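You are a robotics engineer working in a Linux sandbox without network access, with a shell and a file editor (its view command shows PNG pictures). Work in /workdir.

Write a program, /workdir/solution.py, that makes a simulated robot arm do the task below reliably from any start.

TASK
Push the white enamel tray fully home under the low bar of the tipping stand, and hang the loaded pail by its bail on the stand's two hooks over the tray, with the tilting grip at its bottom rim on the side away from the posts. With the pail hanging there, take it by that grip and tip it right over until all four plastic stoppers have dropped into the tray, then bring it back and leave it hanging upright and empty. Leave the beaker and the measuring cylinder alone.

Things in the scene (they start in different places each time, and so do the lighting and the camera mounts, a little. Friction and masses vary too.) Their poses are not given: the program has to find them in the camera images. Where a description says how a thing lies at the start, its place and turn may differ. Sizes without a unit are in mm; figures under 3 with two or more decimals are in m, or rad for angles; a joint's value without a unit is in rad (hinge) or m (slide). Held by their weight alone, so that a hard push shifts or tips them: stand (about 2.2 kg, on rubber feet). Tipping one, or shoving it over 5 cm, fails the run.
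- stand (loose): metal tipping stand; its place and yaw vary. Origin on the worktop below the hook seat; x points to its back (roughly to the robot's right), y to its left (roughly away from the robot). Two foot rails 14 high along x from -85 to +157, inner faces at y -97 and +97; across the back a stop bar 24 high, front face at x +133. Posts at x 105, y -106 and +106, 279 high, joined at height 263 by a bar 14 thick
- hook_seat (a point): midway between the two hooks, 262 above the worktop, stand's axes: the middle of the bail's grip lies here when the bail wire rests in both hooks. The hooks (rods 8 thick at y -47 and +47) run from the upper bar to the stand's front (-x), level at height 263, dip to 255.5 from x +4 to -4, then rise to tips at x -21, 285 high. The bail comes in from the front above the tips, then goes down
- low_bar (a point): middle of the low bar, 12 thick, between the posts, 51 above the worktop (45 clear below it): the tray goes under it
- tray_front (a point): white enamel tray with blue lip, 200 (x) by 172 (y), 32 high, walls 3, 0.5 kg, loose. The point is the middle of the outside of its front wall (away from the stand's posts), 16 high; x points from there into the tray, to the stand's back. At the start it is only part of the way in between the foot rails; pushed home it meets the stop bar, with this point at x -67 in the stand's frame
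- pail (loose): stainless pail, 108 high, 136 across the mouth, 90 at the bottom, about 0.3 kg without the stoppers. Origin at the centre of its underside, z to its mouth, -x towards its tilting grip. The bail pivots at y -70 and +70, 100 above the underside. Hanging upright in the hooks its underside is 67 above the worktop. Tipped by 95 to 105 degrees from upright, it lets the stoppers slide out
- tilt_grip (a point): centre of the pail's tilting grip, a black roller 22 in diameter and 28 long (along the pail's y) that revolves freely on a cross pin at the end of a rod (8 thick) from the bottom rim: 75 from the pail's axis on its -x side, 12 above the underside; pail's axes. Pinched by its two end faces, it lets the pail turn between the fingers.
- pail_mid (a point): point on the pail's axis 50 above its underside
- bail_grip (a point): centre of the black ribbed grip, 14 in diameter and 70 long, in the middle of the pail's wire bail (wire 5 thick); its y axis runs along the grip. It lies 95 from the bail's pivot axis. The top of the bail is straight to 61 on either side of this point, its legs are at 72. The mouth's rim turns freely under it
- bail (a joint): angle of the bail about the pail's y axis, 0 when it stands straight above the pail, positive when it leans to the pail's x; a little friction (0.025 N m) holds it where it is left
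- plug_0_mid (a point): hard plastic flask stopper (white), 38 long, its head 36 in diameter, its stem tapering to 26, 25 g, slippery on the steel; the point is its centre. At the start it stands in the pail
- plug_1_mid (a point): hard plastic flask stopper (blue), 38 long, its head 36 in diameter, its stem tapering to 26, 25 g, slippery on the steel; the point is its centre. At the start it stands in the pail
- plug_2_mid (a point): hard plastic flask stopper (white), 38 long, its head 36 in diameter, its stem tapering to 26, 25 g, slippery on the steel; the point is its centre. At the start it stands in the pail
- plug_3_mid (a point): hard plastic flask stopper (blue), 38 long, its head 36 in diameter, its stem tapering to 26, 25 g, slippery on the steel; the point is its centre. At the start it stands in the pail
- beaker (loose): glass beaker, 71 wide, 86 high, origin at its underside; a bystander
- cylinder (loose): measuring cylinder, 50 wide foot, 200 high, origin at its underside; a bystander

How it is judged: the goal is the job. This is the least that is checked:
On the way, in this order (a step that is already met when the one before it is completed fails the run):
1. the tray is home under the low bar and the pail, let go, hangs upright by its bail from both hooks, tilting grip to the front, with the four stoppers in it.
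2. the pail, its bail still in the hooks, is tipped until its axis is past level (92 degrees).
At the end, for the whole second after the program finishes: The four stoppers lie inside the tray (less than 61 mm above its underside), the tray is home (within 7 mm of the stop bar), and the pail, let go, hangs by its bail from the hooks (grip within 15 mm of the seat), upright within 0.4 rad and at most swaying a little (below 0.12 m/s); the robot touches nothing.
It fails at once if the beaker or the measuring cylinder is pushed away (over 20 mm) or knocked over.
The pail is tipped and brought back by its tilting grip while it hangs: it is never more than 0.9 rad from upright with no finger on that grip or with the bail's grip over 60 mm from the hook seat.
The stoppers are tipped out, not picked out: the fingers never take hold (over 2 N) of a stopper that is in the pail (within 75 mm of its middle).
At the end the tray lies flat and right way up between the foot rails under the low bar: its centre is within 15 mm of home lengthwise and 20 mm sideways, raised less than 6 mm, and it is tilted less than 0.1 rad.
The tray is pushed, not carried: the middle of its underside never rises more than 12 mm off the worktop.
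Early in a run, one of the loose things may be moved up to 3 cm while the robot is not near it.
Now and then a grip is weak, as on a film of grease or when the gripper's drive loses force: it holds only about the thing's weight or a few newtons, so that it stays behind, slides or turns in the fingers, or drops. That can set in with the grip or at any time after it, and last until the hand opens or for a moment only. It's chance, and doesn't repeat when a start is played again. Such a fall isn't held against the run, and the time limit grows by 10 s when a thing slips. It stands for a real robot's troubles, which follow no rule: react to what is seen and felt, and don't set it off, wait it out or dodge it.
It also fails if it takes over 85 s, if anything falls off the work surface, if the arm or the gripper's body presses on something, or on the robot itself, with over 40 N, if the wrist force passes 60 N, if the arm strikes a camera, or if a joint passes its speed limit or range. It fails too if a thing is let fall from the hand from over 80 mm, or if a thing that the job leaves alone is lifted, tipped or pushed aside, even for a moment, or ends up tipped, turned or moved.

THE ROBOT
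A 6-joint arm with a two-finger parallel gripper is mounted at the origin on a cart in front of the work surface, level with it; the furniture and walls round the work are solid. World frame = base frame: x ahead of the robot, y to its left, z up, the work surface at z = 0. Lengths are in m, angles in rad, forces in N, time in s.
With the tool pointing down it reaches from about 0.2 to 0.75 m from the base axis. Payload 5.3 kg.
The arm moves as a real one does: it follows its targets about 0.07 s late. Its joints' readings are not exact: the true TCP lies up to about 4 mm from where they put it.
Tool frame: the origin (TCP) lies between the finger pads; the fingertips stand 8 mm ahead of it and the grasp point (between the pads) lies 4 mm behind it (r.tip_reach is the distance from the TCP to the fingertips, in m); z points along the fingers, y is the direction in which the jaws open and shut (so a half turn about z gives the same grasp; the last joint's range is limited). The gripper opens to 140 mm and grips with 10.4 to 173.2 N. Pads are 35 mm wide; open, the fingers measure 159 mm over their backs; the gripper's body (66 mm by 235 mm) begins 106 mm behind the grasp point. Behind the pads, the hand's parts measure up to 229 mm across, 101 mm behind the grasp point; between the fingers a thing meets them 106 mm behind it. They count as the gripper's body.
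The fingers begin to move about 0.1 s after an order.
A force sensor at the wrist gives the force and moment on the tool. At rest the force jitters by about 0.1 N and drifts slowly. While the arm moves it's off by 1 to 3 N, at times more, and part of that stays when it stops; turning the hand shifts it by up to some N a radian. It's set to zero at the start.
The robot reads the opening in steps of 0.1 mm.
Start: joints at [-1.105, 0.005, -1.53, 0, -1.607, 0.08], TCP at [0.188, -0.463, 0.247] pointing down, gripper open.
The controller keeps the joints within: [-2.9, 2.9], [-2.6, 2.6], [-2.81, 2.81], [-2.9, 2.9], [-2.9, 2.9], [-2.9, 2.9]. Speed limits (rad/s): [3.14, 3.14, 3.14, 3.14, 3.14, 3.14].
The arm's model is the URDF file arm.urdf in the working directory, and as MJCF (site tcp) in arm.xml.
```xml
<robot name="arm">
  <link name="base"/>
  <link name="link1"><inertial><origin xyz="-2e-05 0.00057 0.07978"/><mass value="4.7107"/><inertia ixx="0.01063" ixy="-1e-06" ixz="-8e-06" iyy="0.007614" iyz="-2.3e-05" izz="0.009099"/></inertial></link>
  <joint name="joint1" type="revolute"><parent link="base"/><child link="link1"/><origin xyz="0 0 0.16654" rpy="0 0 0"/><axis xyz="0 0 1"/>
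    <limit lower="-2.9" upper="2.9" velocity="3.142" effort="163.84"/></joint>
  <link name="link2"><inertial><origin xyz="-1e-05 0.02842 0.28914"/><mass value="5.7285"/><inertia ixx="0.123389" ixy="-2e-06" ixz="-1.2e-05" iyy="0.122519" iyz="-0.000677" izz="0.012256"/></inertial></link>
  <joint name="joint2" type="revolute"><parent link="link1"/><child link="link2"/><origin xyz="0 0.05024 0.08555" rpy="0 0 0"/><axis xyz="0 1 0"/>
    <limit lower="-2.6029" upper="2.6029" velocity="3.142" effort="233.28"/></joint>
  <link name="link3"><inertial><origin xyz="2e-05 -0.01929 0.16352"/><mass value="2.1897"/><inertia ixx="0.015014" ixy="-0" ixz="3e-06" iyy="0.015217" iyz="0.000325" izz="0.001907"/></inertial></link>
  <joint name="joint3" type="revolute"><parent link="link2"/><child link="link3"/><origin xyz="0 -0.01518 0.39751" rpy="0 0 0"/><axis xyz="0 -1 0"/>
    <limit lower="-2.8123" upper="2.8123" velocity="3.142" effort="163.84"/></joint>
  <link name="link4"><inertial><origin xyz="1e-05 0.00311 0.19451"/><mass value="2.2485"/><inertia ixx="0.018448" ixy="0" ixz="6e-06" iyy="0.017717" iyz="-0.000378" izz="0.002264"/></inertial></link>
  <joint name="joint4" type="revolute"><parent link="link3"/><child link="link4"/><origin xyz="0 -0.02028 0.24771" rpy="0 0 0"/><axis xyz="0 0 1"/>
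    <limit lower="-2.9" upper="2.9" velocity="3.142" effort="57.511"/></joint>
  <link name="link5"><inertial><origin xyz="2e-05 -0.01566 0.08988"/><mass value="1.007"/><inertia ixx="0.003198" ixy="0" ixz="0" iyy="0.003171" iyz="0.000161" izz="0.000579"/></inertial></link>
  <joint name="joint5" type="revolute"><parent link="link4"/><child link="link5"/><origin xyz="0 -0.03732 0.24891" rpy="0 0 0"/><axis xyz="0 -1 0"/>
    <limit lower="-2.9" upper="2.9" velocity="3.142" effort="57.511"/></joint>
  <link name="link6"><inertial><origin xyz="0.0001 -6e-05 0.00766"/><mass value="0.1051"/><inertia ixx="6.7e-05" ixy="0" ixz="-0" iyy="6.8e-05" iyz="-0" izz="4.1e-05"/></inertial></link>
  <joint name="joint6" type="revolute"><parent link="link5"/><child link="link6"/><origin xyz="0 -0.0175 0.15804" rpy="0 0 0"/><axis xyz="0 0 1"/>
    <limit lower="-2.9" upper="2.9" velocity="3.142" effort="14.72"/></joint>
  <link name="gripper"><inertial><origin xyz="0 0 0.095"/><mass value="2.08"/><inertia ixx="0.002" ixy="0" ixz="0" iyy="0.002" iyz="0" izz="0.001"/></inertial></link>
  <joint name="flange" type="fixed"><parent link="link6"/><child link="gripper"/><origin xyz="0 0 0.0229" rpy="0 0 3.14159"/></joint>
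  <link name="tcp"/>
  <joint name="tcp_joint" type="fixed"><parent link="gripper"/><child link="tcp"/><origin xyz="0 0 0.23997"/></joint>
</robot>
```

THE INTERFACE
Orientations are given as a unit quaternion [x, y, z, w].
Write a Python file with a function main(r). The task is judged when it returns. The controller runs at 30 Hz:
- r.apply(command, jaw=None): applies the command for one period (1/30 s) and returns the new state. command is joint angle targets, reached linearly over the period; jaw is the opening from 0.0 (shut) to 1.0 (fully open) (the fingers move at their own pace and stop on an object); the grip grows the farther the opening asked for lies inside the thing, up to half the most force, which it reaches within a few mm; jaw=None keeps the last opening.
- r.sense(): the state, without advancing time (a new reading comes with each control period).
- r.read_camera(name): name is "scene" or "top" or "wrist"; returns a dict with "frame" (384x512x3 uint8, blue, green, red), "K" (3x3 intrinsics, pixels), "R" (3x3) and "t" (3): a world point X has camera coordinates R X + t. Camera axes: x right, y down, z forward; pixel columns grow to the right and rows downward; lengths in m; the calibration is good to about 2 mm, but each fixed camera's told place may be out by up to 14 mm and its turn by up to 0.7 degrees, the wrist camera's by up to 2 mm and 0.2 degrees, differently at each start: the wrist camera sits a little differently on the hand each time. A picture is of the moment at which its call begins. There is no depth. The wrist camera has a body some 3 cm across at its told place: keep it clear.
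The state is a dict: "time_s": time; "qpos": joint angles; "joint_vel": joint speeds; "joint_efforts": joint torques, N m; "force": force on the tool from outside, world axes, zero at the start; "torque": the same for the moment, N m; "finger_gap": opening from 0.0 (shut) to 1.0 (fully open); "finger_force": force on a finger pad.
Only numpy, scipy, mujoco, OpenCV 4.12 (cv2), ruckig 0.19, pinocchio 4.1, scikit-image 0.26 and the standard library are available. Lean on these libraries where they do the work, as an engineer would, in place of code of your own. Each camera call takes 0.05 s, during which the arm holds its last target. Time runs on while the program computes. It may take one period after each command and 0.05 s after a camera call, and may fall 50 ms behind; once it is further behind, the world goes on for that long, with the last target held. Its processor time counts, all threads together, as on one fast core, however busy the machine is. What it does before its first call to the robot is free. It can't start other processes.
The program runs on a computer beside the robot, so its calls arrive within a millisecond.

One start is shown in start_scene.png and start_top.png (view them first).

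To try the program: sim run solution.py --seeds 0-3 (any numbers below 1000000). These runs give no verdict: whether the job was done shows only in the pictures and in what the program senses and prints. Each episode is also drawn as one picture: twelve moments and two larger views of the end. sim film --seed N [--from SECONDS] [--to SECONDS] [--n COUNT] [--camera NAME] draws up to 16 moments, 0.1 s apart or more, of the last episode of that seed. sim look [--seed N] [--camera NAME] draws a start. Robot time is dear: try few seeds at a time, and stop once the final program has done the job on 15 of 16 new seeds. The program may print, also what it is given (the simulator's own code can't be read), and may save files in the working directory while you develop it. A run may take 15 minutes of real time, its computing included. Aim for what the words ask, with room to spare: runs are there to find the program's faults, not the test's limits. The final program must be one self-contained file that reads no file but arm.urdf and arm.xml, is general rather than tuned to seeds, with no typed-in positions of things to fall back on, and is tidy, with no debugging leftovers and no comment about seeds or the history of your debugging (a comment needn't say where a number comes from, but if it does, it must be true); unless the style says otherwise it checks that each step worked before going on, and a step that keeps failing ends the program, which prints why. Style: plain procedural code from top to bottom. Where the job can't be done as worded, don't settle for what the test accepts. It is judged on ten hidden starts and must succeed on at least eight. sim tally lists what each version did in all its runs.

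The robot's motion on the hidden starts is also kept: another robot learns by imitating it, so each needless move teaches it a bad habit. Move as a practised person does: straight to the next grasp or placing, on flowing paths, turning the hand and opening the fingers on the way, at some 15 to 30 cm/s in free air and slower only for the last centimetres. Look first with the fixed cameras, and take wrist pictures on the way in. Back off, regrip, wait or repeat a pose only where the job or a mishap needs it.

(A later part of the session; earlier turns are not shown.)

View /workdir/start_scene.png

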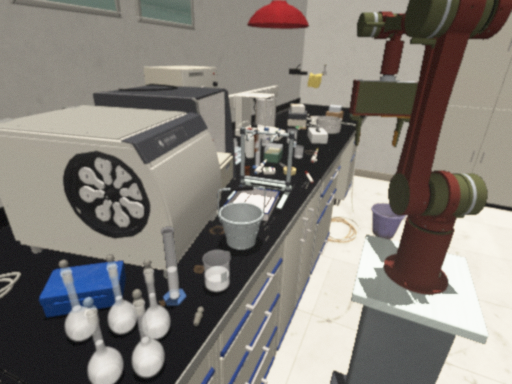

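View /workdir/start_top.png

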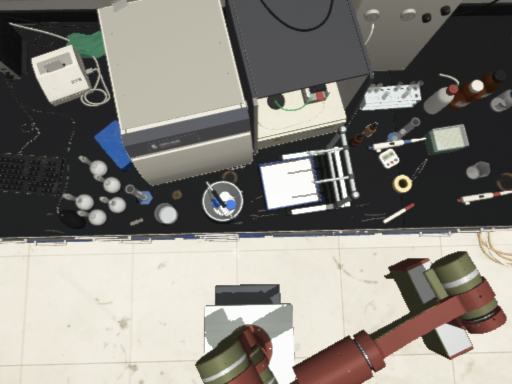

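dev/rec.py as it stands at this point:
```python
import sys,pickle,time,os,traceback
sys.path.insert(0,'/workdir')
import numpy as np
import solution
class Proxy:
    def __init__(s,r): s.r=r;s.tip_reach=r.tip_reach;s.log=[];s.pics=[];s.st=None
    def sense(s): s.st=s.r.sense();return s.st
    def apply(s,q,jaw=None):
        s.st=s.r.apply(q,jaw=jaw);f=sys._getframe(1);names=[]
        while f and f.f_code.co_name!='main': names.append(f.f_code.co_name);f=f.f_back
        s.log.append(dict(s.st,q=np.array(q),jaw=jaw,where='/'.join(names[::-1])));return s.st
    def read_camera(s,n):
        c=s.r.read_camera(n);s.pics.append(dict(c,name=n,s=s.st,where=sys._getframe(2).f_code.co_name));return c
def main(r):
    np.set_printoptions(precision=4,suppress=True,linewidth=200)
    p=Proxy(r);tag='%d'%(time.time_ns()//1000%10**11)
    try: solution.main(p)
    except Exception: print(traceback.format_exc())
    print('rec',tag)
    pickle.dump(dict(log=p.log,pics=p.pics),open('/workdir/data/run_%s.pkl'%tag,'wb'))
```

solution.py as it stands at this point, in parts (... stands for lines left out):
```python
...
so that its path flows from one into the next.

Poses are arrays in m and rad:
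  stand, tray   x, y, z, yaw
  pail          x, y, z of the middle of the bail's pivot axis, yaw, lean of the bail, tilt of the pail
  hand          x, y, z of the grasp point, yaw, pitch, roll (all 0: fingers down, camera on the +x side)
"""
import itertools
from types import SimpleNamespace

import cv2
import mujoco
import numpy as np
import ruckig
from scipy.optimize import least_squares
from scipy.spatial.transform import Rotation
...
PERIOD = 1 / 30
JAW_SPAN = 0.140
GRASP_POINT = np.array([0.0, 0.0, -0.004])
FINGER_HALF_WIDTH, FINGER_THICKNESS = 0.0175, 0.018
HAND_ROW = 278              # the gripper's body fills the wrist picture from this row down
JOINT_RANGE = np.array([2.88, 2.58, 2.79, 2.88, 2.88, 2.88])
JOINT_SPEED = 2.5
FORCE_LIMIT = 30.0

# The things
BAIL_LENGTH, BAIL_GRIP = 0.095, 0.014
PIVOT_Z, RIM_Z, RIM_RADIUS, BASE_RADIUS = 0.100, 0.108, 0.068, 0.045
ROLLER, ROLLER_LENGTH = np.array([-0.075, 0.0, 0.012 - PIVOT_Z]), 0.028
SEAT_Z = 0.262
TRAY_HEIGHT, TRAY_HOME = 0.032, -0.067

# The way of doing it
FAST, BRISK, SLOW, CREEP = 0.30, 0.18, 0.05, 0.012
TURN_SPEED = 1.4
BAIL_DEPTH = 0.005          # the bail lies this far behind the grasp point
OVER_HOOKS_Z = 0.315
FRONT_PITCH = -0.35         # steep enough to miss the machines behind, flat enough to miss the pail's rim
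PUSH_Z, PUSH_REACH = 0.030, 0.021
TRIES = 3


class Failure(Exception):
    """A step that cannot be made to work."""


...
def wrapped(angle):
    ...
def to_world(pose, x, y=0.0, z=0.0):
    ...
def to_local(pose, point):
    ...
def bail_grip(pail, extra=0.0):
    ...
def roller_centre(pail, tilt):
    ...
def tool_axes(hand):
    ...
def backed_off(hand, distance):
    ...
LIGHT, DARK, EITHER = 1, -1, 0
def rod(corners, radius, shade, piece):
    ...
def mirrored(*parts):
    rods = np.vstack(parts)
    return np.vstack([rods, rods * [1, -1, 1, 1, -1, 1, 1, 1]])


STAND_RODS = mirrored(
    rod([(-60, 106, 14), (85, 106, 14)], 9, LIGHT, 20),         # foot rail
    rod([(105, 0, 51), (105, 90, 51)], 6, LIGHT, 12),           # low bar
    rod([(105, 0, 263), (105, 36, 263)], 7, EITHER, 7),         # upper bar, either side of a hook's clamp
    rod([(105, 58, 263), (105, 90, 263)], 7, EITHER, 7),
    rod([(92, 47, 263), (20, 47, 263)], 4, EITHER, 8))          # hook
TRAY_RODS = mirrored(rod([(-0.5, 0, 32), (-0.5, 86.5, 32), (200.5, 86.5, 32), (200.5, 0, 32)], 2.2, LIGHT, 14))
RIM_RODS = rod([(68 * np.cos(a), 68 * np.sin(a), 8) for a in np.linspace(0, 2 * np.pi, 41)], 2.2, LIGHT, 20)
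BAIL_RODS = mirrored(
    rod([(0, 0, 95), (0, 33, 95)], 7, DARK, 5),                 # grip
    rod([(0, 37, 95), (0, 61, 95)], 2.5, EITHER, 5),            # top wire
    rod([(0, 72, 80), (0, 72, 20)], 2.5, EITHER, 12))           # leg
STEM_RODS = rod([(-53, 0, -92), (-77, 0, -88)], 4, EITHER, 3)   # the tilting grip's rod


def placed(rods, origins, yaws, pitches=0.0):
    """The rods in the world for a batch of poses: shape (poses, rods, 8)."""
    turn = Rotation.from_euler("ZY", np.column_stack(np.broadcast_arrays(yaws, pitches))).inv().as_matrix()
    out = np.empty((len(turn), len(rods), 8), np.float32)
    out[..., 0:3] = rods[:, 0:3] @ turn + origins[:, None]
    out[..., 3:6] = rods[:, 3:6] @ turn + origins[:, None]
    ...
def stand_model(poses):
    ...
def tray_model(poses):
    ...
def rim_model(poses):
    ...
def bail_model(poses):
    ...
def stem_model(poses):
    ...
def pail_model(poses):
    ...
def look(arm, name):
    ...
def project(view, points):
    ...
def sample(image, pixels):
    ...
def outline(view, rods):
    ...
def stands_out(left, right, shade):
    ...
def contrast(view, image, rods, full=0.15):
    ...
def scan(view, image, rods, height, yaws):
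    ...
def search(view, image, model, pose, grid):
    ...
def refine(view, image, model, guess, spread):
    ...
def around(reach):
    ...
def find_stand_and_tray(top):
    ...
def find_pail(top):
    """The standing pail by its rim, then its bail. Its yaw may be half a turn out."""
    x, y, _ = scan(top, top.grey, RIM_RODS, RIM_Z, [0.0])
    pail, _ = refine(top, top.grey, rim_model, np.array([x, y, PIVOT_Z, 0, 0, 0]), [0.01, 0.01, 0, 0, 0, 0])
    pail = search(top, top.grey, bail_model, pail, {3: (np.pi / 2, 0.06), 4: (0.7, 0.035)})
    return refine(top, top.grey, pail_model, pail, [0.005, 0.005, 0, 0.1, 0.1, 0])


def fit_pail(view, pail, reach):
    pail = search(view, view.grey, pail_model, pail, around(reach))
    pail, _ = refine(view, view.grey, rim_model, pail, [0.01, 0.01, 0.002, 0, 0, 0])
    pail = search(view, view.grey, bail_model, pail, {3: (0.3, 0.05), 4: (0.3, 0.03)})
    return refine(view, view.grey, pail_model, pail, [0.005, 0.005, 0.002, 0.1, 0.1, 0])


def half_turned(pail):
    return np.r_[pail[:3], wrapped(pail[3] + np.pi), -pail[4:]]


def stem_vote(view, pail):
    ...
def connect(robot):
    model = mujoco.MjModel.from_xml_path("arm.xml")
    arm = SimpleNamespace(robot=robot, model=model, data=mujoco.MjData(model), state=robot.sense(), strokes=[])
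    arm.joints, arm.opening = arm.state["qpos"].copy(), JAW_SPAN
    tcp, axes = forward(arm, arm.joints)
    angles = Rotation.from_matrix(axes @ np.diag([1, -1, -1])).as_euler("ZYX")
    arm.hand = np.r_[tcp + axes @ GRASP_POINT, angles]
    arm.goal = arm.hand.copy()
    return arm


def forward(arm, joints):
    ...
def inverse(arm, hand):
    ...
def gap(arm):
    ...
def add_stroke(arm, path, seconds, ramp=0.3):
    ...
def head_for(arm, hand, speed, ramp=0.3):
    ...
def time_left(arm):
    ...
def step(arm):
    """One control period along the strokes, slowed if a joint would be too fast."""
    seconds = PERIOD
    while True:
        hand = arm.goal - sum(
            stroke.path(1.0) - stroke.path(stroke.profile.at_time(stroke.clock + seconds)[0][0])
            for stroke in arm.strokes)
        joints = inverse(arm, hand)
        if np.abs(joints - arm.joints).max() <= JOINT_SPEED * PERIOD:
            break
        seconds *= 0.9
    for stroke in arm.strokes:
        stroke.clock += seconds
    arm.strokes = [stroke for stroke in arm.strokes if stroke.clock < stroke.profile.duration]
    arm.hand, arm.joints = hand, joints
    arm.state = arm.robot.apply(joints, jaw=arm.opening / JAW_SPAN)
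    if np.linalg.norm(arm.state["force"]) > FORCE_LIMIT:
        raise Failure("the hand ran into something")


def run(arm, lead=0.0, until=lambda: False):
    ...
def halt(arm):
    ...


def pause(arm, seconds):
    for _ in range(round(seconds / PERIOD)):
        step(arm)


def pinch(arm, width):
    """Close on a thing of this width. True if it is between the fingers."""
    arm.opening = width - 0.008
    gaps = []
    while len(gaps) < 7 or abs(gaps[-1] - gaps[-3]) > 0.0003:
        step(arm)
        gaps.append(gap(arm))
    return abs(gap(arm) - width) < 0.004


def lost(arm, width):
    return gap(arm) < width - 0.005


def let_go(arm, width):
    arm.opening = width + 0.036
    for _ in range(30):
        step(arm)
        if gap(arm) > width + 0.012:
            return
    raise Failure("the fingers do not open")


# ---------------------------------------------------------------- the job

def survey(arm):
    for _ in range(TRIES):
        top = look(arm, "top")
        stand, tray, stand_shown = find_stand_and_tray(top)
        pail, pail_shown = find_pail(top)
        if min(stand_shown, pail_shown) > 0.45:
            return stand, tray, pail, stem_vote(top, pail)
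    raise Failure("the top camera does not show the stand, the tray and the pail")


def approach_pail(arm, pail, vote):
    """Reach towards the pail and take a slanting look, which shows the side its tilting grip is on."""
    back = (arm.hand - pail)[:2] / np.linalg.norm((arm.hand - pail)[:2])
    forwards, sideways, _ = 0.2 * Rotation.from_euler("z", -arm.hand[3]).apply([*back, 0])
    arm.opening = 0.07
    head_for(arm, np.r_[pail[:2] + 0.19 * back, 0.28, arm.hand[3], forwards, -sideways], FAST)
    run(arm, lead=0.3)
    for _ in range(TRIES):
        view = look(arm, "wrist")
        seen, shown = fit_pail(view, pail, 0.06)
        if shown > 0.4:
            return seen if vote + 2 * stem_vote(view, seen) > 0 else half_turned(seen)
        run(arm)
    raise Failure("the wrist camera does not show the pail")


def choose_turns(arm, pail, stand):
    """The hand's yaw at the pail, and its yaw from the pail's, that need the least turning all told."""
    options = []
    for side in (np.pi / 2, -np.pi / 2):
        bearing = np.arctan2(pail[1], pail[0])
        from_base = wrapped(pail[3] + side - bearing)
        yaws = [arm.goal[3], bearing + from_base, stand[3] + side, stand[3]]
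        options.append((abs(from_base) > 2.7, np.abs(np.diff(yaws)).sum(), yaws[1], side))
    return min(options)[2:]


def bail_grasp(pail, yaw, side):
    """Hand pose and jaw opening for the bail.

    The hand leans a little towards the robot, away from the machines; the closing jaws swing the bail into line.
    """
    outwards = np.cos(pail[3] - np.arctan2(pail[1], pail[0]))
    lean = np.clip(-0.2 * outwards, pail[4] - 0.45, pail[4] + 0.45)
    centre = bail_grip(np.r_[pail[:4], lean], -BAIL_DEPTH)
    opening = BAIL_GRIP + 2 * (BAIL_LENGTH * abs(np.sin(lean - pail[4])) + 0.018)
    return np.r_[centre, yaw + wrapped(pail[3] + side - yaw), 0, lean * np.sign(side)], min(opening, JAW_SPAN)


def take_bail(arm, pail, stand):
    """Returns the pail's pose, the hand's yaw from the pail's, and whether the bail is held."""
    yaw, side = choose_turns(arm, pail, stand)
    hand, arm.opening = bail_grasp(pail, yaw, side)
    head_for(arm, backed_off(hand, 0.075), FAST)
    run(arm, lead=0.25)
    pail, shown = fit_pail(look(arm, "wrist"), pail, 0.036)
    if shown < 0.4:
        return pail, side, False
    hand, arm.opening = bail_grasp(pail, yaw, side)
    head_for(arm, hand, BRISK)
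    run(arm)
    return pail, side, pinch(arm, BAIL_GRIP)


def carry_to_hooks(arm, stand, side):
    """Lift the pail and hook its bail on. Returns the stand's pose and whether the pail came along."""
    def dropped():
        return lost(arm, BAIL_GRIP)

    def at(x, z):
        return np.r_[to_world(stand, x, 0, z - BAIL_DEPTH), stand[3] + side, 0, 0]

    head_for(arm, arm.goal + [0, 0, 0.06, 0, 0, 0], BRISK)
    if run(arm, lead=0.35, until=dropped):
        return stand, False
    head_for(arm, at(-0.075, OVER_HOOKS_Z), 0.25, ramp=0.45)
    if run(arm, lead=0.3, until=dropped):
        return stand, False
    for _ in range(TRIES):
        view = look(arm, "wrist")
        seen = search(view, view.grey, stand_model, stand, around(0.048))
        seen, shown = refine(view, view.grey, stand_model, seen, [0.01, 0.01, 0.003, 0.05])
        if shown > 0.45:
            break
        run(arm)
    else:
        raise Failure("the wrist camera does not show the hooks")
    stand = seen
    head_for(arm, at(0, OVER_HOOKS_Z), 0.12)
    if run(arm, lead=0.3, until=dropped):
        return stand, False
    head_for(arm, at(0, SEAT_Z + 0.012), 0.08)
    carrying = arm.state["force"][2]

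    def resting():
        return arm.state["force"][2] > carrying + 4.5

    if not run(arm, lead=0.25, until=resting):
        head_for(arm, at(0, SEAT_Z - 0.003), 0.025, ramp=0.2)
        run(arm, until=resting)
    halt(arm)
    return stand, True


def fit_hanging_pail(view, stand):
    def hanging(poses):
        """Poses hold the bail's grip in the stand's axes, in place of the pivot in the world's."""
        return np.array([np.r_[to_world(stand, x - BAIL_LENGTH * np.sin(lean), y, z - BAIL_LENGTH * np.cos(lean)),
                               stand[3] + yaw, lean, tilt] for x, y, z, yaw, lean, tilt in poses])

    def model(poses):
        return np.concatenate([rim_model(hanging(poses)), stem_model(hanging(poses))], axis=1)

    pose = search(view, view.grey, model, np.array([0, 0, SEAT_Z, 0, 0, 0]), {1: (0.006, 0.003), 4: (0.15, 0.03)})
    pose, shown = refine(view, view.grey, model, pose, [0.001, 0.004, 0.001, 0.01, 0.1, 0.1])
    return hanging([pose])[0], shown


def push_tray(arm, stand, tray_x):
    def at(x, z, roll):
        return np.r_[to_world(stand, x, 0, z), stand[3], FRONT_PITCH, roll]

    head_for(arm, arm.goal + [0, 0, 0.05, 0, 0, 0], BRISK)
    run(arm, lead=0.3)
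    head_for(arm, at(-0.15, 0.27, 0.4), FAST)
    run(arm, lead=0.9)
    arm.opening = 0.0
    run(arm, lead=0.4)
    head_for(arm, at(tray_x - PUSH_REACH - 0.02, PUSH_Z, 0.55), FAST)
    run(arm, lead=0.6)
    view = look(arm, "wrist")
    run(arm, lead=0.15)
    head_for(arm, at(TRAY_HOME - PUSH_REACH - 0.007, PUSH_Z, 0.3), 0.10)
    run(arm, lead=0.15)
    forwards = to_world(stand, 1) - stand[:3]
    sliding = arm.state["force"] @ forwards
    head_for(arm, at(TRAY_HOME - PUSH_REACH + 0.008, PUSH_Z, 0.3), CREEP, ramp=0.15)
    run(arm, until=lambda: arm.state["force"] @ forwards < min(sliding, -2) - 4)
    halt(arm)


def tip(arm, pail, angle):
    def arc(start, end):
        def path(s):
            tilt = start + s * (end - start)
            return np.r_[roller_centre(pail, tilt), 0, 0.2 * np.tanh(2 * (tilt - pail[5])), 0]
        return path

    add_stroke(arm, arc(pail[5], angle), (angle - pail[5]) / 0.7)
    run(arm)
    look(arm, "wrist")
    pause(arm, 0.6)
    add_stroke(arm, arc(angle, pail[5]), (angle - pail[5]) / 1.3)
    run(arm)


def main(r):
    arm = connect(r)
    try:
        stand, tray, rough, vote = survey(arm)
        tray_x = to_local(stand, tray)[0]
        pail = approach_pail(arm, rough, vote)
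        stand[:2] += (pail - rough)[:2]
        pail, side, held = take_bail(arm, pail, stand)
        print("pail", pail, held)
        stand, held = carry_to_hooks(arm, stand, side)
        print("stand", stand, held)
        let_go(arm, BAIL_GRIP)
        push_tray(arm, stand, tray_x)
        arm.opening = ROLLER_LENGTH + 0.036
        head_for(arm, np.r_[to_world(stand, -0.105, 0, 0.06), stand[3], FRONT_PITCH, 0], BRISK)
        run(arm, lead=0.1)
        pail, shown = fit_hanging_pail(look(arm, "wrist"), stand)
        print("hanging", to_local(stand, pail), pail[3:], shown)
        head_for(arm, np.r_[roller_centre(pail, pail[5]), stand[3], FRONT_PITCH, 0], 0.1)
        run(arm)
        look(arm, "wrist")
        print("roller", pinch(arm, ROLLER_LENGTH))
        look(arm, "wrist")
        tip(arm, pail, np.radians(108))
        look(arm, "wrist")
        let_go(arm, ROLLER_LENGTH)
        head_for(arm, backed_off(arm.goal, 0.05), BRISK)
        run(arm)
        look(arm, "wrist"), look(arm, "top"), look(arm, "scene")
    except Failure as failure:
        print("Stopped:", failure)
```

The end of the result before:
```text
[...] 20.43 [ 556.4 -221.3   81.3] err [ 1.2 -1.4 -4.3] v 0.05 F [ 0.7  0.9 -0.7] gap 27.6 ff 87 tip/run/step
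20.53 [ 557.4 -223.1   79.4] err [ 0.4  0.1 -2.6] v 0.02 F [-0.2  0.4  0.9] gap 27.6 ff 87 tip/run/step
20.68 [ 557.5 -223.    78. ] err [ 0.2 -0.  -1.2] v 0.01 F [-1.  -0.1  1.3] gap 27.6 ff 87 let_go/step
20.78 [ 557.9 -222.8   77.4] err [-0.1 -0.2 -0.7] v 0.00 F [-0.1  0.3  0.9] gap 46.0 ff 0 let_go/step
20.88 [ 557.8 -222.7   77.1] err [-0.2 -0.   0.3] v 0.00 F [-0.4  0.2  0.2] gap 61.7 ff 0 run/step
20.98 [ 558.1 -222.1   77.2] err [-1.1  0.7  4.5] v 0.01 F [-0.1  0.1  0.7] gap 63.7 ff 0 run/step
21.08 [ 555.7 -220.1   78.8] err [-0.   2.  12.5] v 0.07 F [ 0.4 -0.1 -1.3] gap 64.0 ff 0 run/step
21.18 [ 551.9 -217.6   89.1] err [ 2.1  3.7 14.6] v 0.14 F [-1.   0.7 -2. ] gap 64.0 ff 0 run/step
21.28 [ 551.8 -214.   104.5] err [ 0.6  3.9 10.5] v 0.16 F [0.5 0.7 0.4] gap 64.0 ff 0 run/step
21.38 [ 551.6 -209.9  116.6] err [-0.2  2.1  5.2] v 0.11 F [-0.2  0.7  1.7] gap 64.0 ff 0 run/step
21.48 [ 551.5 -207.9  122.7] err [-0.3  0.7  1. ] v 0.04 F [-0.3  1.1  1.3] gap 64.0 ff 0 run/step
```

```bash
cd /workdir; sim film --seed 1 --from 16.6 --to 18.1 --n 16 --camera wrist; sim film --seed 1 --from 16.6 --to 18.1 --n 16 --camera side
```

```text
picture: /workdir/pics/part_0_1.png
refused: cameras: scene, top, wrist
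```

View /workdir/pics/part_0_1.png

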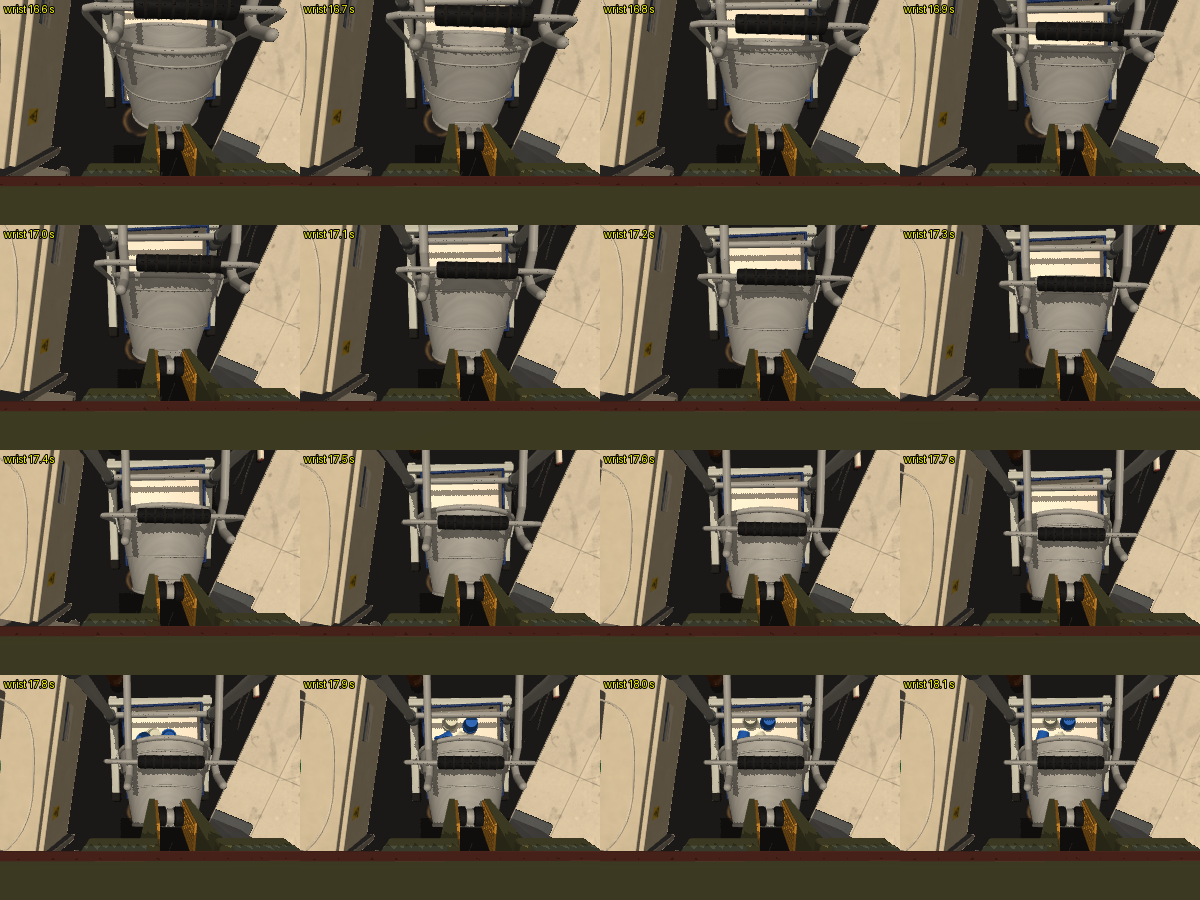

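```bash
cd /workdir; python3 - <<'E'
s=open('solution.py').read()
head=s[:s.index('# ---------------------------------------------------------------- the job')]
head=head.replace('import itertools\n','import collections\nimport itertools\n')
head=head.replace('''FAST, BRISK, SLOW, CREEP = 0.30, 0.18, 0.05, 0.012
''','''FAST, BRISK, STEADY, SLOW, CREEP = 0.30, 0.18, 0.11, 0.045, 0.015
''')
head=head.replace('''PUSH_Z, PUSH_REACH = 0.030, 0.021
TRIES = 3''','''FRONT_ROLL = 0.55           # lean towards the robot while the hand is out in front, beside the machines
PUSH_Z = 0.029
PUSH_REACH = 0.023          # from the grasp point to the edge of the fingertips that pushes the tray
POUR_START, POUR_END = np.radians(82), np.radians(108)
TRIES = 4''')
head=head.replace('''# the tilting grip's rod
''','''# the tilting grip's rod
ROLLER_RODS = mirrored(rod([(-75, 6, -88), (-75, 13, -88)], 11, DARK, 1.5))
''')
head=head.replace('''    arm.goal = arm.hand.copy()
    return arm''','''    arm.goal = arm.hand.copy()
    arm.forces = collections.deque([arm.state["force"]], maxlen=12)
    return arm''')
head=head.replace('''    if np.linalg.norm(arm.state["force"]) > FORCE_LIMIT:''','''    arm.forces.append(arm.state["force"])
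    if np.linalg.norm(arm.state["force"]) > FORCE_LIMIT:''')
head=head.replace('FORCE_LIMIT = 30.0','FORCE_LIMIT = 35.0')
head=head.replace('''def pinch(arm''','''def feel_for(arm, hand, speed, direction, force):
    """Head for a pose, but stop if the push back against `direction` grows by `force`. True if it did."""
    usual = np.median(arm.forces, axis=0)

    def resistance():
        return (usual - arm.state["force"]) @ direction

    head_for(arm, hand, speed, ramp=0.2)
    while run(arm, until=lambda: resistance() > force):
        halt(arm)
        pause(arm, 2 * PERIOD)
        if resistance() > force / 2:
            return True
        head_for(arm, hand, speed, ramp=0.2)
    return False


def pinch(arm''')
head=head.replace('''def lost(arm, width):
    return gap(arm) < width - 0.005


def let_go(arm, width):
    arm.opening = width + 0.036''','''def lost(arm, width):
    return gap(arm) < width - 0.005


def let_go(arm, width):
    arm.opening = width + 0.03''')
head=head.replace('gap(arm) > width + 0.012','gap(arm) > width + 0.006')
head=head.replace('''def fit_pail(view, pail, reach):
    pail = search(view, view.grey, pail_model, pail, around(reach))
    pail, _ = refine(view, view.grey, rim_model, pail, [0.01, 0.01, 0.002, 0, 0, 0])
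    pail = search(view, view.grey, bail_model, pail, {3: (0.3, 0.05), 4: (0.3, 0.03)})
    return refine(view, view.grey, pail_model, pail, [0.005, 0.005, 0.002, 0.1, 0.1, 0])
''','''def fit_pail(view, pail, reach, swing=0.3):
    """The standing pail within `reach` of where it was, with its bail within `swing` of its old lean."""
    pail = search(view, view.grey, pail_model, pail, around(reach))
    pail, _ = refine(view, view.grey, rim_model, pail, [0.01, 0.01, 0.002, 0, 0, 0])
    pail = search(view, view.grey, bail_model, pail, {3: (swing, 0.05), 4: (swing, 0.03)})
    return refine(view, view.grey, pail_model, pail, [0.005, 0.005, 0.002, 0.1, 0.1, 0])


def fit_hanging_pail(view, stand):
    """The pail in the hooks. The share that shows is that of its rim or its tilting grip, whichever is less."""
    def hung(poses):
        """These poses place the bail's grip in the stand's axes."""
        x, y, z, yaw, lean, tilt = poses.T
        pivots = np.c_[x - BAIL_LENGTH * np.sin(lean), y, z - BAIL_LENGTH * np.cos(lean)]
        return np.c_[stand[:3] + Rotation.from_euler("z", stand[3]).apply(pivots), stand[3] + yaw, lean, tilt]

    def model(poses):
        pails = hung(poses)
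        return placed(np.vstack([RIM_RODS, STEM_RODS, ROLLER_RODS]), pails[:, :3], pails[:, 3], pails[:, 5])

    pose = search(view, view.grey, model, np.array([0, 0, SEAT_Z, 0, 0, 0]),
                  {1: (0.009, 0.003), 4: (0.24, 0.03), 5: (0.3, 0.03)})
    pose, _ = refine(view, view.grey, model, pose, [0.001, 0.004, 0.001, 0.01, 0.1, 0.1])
    shown = contrast(view, view.grey, model(pose[None]))[0]
    return hung(pose[None])[0], min(np.nanmean(np.r_[part, 0]) for part in np.split(shown, [len(RIM_RODS)]))


def stoppers_inside(view, pail):
    return False
''')
job='''# ---------------------------------------------------------------- the job

def survey(arm):
    """Rough poses from the top camera, and its vote on the side of the pail's tilting grip."""
    for _ in range(TRIES):
        top = look(arm, "top")
        stand, tray, stand_shown = find_stand_and_tray(top)
        pail, pail_shown = find_pail(top)
        if min(stand_shown, pail_shown) > 0.45:
            return stand, tray, pail, stem_vote(top, pail)
    raise Failure("the top camera does not show the stand, the tray and the pail")


def approach_pail(arm, pail, vote):
    """Reach towards the pail and take a slanting look, which shows the side its tilting grip is on."""
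    back = (arm.hand - pail)[:2] / np.linalg.norm((arm.hand - pail)[:2])
    forwards, sideways, _ = 0.2 * Rotation.from_euler("z", -arm.hand[3]).apply([*back, 0])
    arm.opening = 0.06
    head_for(arm, np.r_[pail[:2] + 0.18 * back, 0.29, arm.hand[3], forwards, -sideways], FAST)
    run(arm, lead=0.3)
    for _ in range(TRIES):
        view = look(arm, "wrist")
        seen, shown = fit_pail(view, pail, 0.06)
        print("DBG approach", seen, shown, vote, stem_vote(view, seen))
        if shown > 0.4:
            return seen if vote + 2 * stem_vote(view, seen) > 0 else half_turned(seen)
        run(arm)
    raise Failure("the wrist camera does not show the pail")


def choose_turns(arm, pail, stand):
    """The hand's yaw at the pail, and its yaw from the pail's, that need the least turning all told."""
    bearing = np.arctan2(pail[1], pail[0])
    options = []
    for side in (np.pi / 2, -np.pi / 2):
        from_base = wrapped(pail[3] + side - bearing)
        yaws = [arm.goal[3], bearing + from_base, stand[3] + side, stand[3]]
        options.append((abs(from_base) > 2.7, np.abs(np.diff(yaws)).sum(), yaws[1], side))
    return min(options)[2:]


def bail_grasp(pail, yaw, side):
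    """Hand pose and jaw opening for the bail.

    The hand leans a little towards the robot, away from the machines; the closing jaws swing the bail into line.
    """
    outwards = np.cos(pail[3] - np.arctan2(pail[1], pail[0]))
    lean = np.clip(-0.2 * outwards, pail[4] - 0.45, pail[4] + 0.45)
    centre = bail_grip(np.r_[pail[:4], lean], -BAIL_DEPTH)
    opening = BAIL_GRIP + 2 * (BAIL_LENGTH * abs(np.sin(lean - pail[4])) + 0.018)
    return np.r_[centre, yaw + wrapped(pail[3] + side - yaw), 0, lean * np.sign(side)], min(opening, JAW_SPAN)


def take_bail(arm, pail, yaw, side):
    """Come down on the bail, correcting by a last look, and pinch it. True if it is held."""
    hand, arm.opening = bail_grasp(pail, yaw, side)
    head_for(arm, backed_off(hand, 0.075), FAST)
    run(arm, lead=0.25)
    pail, shown = fit_pail(look(arm, "wrist"), pail, 0.036)
    print("DBG take", pail, shown)
    if shown < 0.4:
        run(arm)
        return False
    hand, arm.opening = bail_grasp(pail, yaw, side)
    head_for(arm, hand, BRISK)
    run(arm)
    return pinch(arm, BAIL_GRIP)


def over_hooks(stand, side, x, z):
    """Hand pose that holds the bail's grip at x, z in the stand's axes."""
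    return np.r_[to_world(stand, x, 0, z - BAIL_DEPTH), stand[3] + side, 0, 0]


def carry(arm, stand, side):
    """Bring the pail over the hooks, finding them on the way. Returns the stand's pose, or None after a slip."""
    def slipped():
        return lost(arm, BAIL_GRIP)

    head_for(arm, arm.goal + [0, 0, 0.06, 0, 0, 0], BRISK)
    if run(arm, lead=0.35, until=slipped):
        return None
    head_for(arm, over_hooks(stand, side, -0.075, OVER_HOOKS_Z), 0.25, ramp=0.45)
    if run(arm, lead=0.3, until=slipped):
        return None
    for _ in range(TRIES):
        view = look(arm, "wrist")
        seen = search(view, view.grey, stand_model, stand, around(0.048))
        seen, shown = refine(view, view.grey, stand_model, seen, [0.01, 0.01, 0.003, 0.05])
        print("DBG stand", seen, seen - stand, shown)
        if shown > 0.45:
            head_for(arm, over_hooks(seen, side, 0, OVER_HOOKS_Z), 0.14)
            return None if run(arm, lead=0.25, until=slipped) else seen
        run(arm)
    raise Failure("the wrist camera does not show the hooks")


def find_pail_again(arm, side):
    """Open the hand, rise and look for the pail that it left behind."""
    halt(arm)
    guess = np.r_[arm.hand[:2], PIVOT_Z, arm.hand[3] - side, 0, 0]
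    arm.opening = 0.07
    head_for(arm, np.r_[arm.hand[:2], max(arm.hand[2], 0.29), arm.hand[3], 0, 0], BRISK)
    run(arm)
    for _ in range(TRIES):
        pause(arm, 0.2)
        pail, shown = fit_pail(look(arm, "wrist"), guess, 0.08, swing=1.0)
        print("DBG again", pail, shown)
        if shown > 0.5:
            return pail
    raise Failure("the pail slipped and is no longer standing under the hand")


def hang_pail(arm, stand, pail):
    """Hang the pail in the hooks and let go. Returns the stand's exact pose."""
    for _ in range(TRIES):
        yaw, side = choose_turns(arm, pail, stand)
        seen = carry(arm, stand, side) if take_bail(arm, pail, yaw, side) else None
        if seen is not None:
            felt = feel_for(arm, over_hooks(seen, side, 0, SEAT_Z - 0.003), SLOW, np.array([0, 0, -1]), 6.0)
            print("DBG seat", felt, to_local(seen, arm.hand)[2] + BAIL_DEPTH, arm.state["force"])
            let_go(arm, BAIL_GRIP)
            return seen
        print("The bail is not in the hand; taking it again.")
        pail = find_pail_again(arm, side)
    raise Failure("the pail could not be carried to the hooks")


def in_front(stand, x, z, roll, y=0.0):
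    """Hand pose in front of the hanging pail, with the jaws along its roller."""
    return np.r_[to_world(stand, x, y, z), stand[3], FRONT_PITCH, roll]


def watch_pail(arm, stand):
    """Wait until two looks agree on where the hanging pail's roller is. Returns the pail's pose."""
    run(arm)
    before = np.full(3, np.inf)
    for _ in range(30):
        pail, shown = fit_hanging_pail(look(arm, "wrist"), stand)
        roller = roller_centre(pail, pail[5])
        print("DBG watch", to_local(stand, roller), pail[4:], shown)
        if shown > 0.4 and np.linalg.norm(roller - before) < 0.002:
            return pail
        before = roller
        pause(arm, 0.25)
    raise Failure("the pail does not hang still in the hooks with its tilting grip to the front")


def come_round(arm, stand, tray):
    """Leave the bail for the front of the stand. Returns the poses of the hanging pail and of the tray."""
    head_for(arm, arm.goal + [0, 0, 0.05, 0, 0, 0], BRISK)
    run(arm, lead=0.35)
    head_for(arm, in_front(stand, -0.16, 0.24, FRONT_ROLL), FAST)
    run(arm, lead=0.9)
    arm.opening = 0.0
    run(arm, lead=0.3)
    view = look(arm, "wrist")
    tray = search(view, view.blue, tray_model, tray, around(0.036))
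    tray, tray_shown = refine(view, view.blue, tray_model, tray, [0.01, 0.01, 0, 0.05])
    pail, pail_shown = fit_hanging_pail(view, stand)
    print("DBG round", to_local(stand, tray), tray[3] - stand[3], tray_shown, to_local(stand, roller_centre(pail, pail[5])), pail[4:], pail_shown)
    if tray_shown < 0.3:
        raise Failure("the wrist camera does not show the tray")
    return pail if pail_shown > 0.4 else watch_pail(arm, stand), tray


def push_tray(arm, stand, tray):
    """Push the tray with the shut fingers until the stop bar is felt where it should be."""
    x, y, _ = to_local(stand, tray)
    home = TRAY_HOME - PUSH_REACH
    inwards = to_world(stand, 1) - stand[:3]
    head_for(arm, in_front(stand, x - PUSH_REACH - 0.015, PUSH_Z, FRONT_ROLL, y), FAST)
    run(arm, lead=0.15)
    for _ in range(TRIES):
        head_for(arm, in_front(stand, home - 0.007, PUSH_Z, 0.25), STEADY)
        if run(arm, lead=0.15, until=lambda: arm.state["force"] @ inwards < -20):
            halt(arm)
        elif feel_for(arm, in_front(stand, home + 0.010, PUSH_Z, 0.25), CREEP, inwards, 4.0):
            print("DBG home", to_local(stand, arm.hand)[0] - home, arm.state["force"] @ inwards)
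            if to_local(stand, arm.hand)[0] > home - 0.007:
                return
        head_for(arm, arm.goal - np.r_[0.015 * inwards, 0, 0, 0], STEADY)
        run(arm)
    raise Failure("the tray does not go home")


def take_roller(arm, stand, pail):
    head_for(arm, np.r_[roller_centre(pail, pail[5]), stand[3], FRONT_PITCH, 0], STEADY)
    run(arm)
    return pinch(arm, ROLLER_LENGTH)


def tip(arm, pail, angle):
    """Swing the roller up round the bail's pivots, slowly while the stoppers go, and back. False after a slip."""
    def swing(start, end, speed, lead):
        def path(s):
            tilt = start + s * (end - start)
            return np.r_[roller_centre(pail, tilt), 0, 0.2 * np.tanh(2 * (tilt - pail[5])), 0]

        add_stroke(arm, path, abs(end - start) / speed)
        return not run(arm, lead, until=lambda: lost(arm, ROLLER_LENGTH))

    if not (swing(pail[5], POUR_START, 1.2, 0.3) and swing(POUR_START, angle, 0.35, 0)):
        return False
    pause(arm, 0.4)
    look(arm, "wrist")
    return swing(angle, pail[5], 1.4, 0)


def empty_pail(arm, stand, pail):
    """Tip the pail by its roller until it is empty, and leave it hanging."""
    arm.opening = ROLLER_LENGTH + 0.03
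    x, _, z = to_local(stand, arm.hand)
    head_for(arm, in_front(stand, x - 0.008, z + 0.014, 0.15), STEADY)
    run(arm, lead=0.25)
    held, angle = take_roller(arm, stand, pail), POUR_END
    look(arm, "wrist")
    for _ in range(TRIES):
        if held and tip(arm, pail, angle):
            if not stoppers_inside(look(arm, "wrist"), pail):
                let_go(arm, ROLLER_LENGTH)
                return
            print("A stopper is still in the pail; tipping it farther.")
            angle = POUR_END + 0.15
        else:
            print("The roller is not in the hand; taking it again.")
            halt(arm)
            arm.opening = ROLLER_LENGTH + 0.03
            head_for(arm, in_front(stand, -0.16, max(0.18, arm.hand[2]), FRONT_ROLL), BRISK)
            pail = watch_pail(arm, stand)
            head_for(arm, backed_off(np.r_[roller_centre(pail, pail[5]), stand[3], FRONT_PITCH - 0.1, 0.15], 0.04), BRISK)
            run(arm, lead=0.3)
            held = take_roller(arm, stand, pail)
    raise Failure("the pail could not be emptied")


def main(r):
    arm = connect(r)
    try:
        rough_stand, rough_tray, rough_pail, vote = survey(arm)
        pail = approach_pail(arm, rough_pail, vote)
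        top_camera_error = np.r_[(pail - rough_pail)[:2], 0, 0]
        stand = hang_pail(arm, rough_stand + top_camera_error, pail)
        tray = np.r_[to_world(stand, *to_local(rough_stand, rough_tray)), rough_tray[3]]
        pail, tray = come_round(arm, stand, tray)
        push_tray(arm, stand, tray)
        empty_pail(arm, stand, pail)
        head_for(arm, backed_off(arm.goal, 0.05), BRISK)
        run(arm)
        look(arm, "wrist"), look(arm, "top"), look(arm, "scene")
        print("Done: the tray is home and the pail hangs empty.")
    except Failure as failure:
        print("Stopped:", failure)
'''
open('solution.py','w').write(head+job)
E
python3 - <<'E'
s=open('/workdir/dev/fake.py').read()
s=s.replace("r=R();","S.fit_hanging_pail=lambda v,s:(np.r_[S.to_world(s,0,0,.167),s[3],0,-.07],1);S.stoppers_inside=lambda *a:False\n    ff=getattr(S,'ff0',S.feel_for);S.ff0=ff;S.feel_for=lambda a,h,*k:ff(a,h-np.r_[k[1]*(.01 if k[1][2]==0 else 0),0,0,0],*k) or True\n    r=R();")
open('/workdir/dev/fake.py','w').write(s)
E
python3 dev/fake.py 10; sim run dev/rec.py --seeds 2-5
```

```text
[ 0.59  -0.3   -1.457] [0.451 0.11  2.592 0.085] T 21.3 v 2.49 [1.105 0.466 2.415 0.662 1.813 2.595] {'approa': '192/169', 'hang_p': '37/71', 'come_r': '68/64', 'push_t': '56/33', 'empty_': '61/9', 'run': '59/10'}
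[ 0.585 -0.227 -1.209] [ 0.45   0.117 -2.929  0.184] T 20.9 v 2.31 [1.105 0.573 2.56  0.383 1.778 1.741] {'approa': '188/148', 'hang_p': '66/71', 'come_r': '87/64', 'push_t': '55/33', 'empty_': '26/9', 'run': '26/10'}
[ 0.602 -0.27  -1.374] [ 0.484 -0.015 -2.36   0.136] T 20.0 v 2.49 [1.105 0.46  2.435 0.6   1.811 1.807] {'approa': '230/147', 'hang_p': '62/71', 'come_r': '63/64', 'push_t': '42/33', 'empty_': '33/9', 'run': '34/10'}
[ 0.589 -0.288 -1.151] [0.528 0.09  0.945 0.151] T 21.5 v 2.12 [1.105 0.526 2.471 0.357 1.805 2.409] {'approa': '146/144', 'hang_p': '10/71', 'come_r': '101/71', 'push_t': '96/33', 'empty_': '65/9', 'run': '61/10'}
[ 0.562 -0.251 -1.302] [0.475 0.058 2.446 0.347] T 21.8 v 2.48 [1.105 0.585 2.568 0.49  1.769 2.613] {'approa': '198/127', 'hang_p': '46/71', 'come_r': '108/64', 'push_t': '71/33', 'empty_': '40/9', 'run': '38/10'}
[ 0.586 -0.295 -1.28 ] [ 0.477  0.043  2.451 -0.218] T 21.9 v 2.40 [1.105 0.494 2.468 0.372 1.806 2.579] {'approa': '208/152', 'hang_p': '47/71', 'come_r': '107/64', 'push_t': '84/33', 'empty_': '66/9', 'run': '59/10'}
[ 0.56  -0.238 -1.218] [ 0.469  0.12  -2.772 -0.131] T 21.4 v 2.31 [1.105 0.646 2.609 0.377 1.764 1.525] {'approa': '174/129', 'hang_p': '66/71', 'come_r': '112/64', 'push_t': '81/33', 'empty_': '52/9', 'run': '52/10'}
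[ 0.58  -0.242 -1.396] [ 0.454  0.045 -1.893 -0.327] T 21.0 v 2.48 [1.105 0.473 2.487 0.711 1.779 2.011] {'approa': '218/140', 'hang_p': '90/71', 'come_r': '72/64', 'push_t': '40/33', 'empty_': '21/9', 'run': '13/10'}
[ 0.571 -0.256 -1.406] [ 0.525  0.038 -2.477  0.103] T 20.3 v 2.45 [1.105 0.49  2.492 0.655 1.777 1.912] {'approa': '171/120', 'hang_p': '29/71', 'come_r': '82/64', 'push_t': '54/33', 'empty_': '36/9', 'run': '27/10'}
[ 0.579 -0.225 -1.31 ] [0.484 0.079 3.109 0.359] T 21.1 v 2.34 [1.105 0.534 2.533 0.61  1.773 1.93 ] {'approa': '183/131', 'hang_p': '43/71', 'come_r': '79/64', 'push_t': '43/33', 'empty_': '13/9', 'run': '13/10'}
seed 2: ran (22.97 s, 0.08 s of it while the program computed)
  peaks (forces smoothed over 0.04 s; joint_speed as a share of its limit): {'wrist_N': 18.54, 'joint_speed': 0.75}
  printed:
    DBG approach [ 0.4728  0.1198  0.0999  1.4466 -0.0725  0.    ] 0.5135135 -1.3337542 -2.3952546
    DBG take [ 0.4695  0.116   0.1002 -1.705   0.0207 -0.    ] 0.7643632434663319
    DBG stand [ 0.567  -0.2765 -0.0015 -1.4224] [-0.0035 -0.0037 -0.0015  0.0061] 0.85294116
    DBG seat True 0.26093055555555555 [-2.9019  2.322  11.0326]
    DBG round [-0.1407  0.0098  0.    ] -0.03398352988326736 0.6293987035751343 [-0.0707  0.0044  0.076 ] [ 0.0001 -0.0483] 0.5274617
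    DBG home 0.00024999999999997247 -8.567853207153162
    Done: the tray is home and the pail hangs empty.
    rec 19686328765
seed 3: ran (23.65 s, 0.1 s of it while the program computed)
  peaks (forces smoothed over 0.04 s; joint_speed as a share of its limit): {'wrist_N': 18.41, 'joint_speed': 0.5}
  printed:
    DBG approach [ 0.4949  0.1529  0.1006  0.8804 -0.1745  0.    ] 0.66088235 2.46459 0.0
    DBG take [ 0.4934  0.1498  0.1035  1.2245 -0.1646  0.    ] 0.654304167803596
    DBG stand [ 0.5726 -0.2608  0.0035 -1.2816] [-0.0025 -0.0035  0.0035 -0.0139] 0.8371093056418679
    DBG seat True 0.2600972222222222 [-2.4335  1.0685  9.1248]
    DBG round [-0.1566  0.0015  0.    ] -0.014988460540190207 0.634916438612827 [-0.0687  0.0031  0.0728] [-0.0076 -0.0617] 0.7084014
    DBG home 0.0027499999999999886 -9.148550396348917
    Done: the tray is home and the pail hangs empty.
    rec 19686337710
seed 4: ran (23.37 s, 0.12 s of it while the program computed)
  peaks (forces smoothed over 0.04 s; joint_speed as a share of its limit): {'wrist_N': 17.04, 'joint_speed': 0.77}
  printed:
    DBG approach [ 0.5034  0.0877  0.1001 -0.329   0.015   0.    ] 0.750824 -1.05 -0.8025334
    DBG take [ 0.5034  0.0843  0.0996  2.829  -0.0081 -0.    ] 0.8331794151893028
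    DBG stand [ 0.5965 -0.3065  0.0008 -1.4237] [ 0.003  -0.0046  0.0008  0.0067] 0.860447883605957
    DBG seat True 0.2600972222222222 [-0.5632 -1.4875  3.9552]
    DBG round [-0.1348  0.0042  0.    ] -0.01948060793337847 0.6176947768853636 [-0.0668  0.0045  0.0728] [-0.0068 -0.0834] 0.7369576
    DBG home 0.005750000000000019 -9.241574641564172
    Done: the tray is home and the pail hangs empty.
    rec 19686238570
seed 5: ran (27.02 s, 0.07 s of it while the program computed)
  peaks (forces smoothed over 0.04 s; joint_speed as a share of its limit): {'wrist_N': 19.18, 'joint_speed': 0.77}
  printed:
    DBG approach [ 0.4521  0.137   0.0999 -0.6444  0.7818  0.    ] 0.43227178785536025 0.35 2.641584
    DBG take [ 0.4505  0.1357  0.0989 -0.8662  0.828   0.    ] 0.39743266234526764
    The bail is not in the hand; taking it again.
    DBG again [ 0.4509  0.1348  0.0981 -0.8866  0.3911  0.    ] 0.7406115940638951
    DBG take [ 0.4505  0.1359  0.1003 -0.8889  0.393   0.    ] 0.7221296155774916
    DBG stand [ 0.5584 -0.2593  0.0005 -1.3574] [ 0.0028 -0.0026  0.0005  0.0043] 0.9284824572111431
    DBG seat True 0.2600972222222222 [-2.9764  0.2337  7.5018]
    DBG round [-0.1297  0.0033  0.    ] -0.014024371449790074 0.6508614035213695 [-0.0673  0.0023  0.0749] [-0.0258 -0.0578] 0.84210527
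    DBG home 0.003250000000000003 -7.711403509426226
    Done: the tray is home and the pail hangs empty.
    rec 19685929741
seed 2 drawn, picture: /workdir/pics/film_30_2.png
seed 3 drawn, picture: /workdir/pics/film_30_3.png
seed 4 drawn, picture: /workdir/pics/film_30_4.png
seed 5 drawn, picture: /workdir/pics/film_30_5.png
4 run
```

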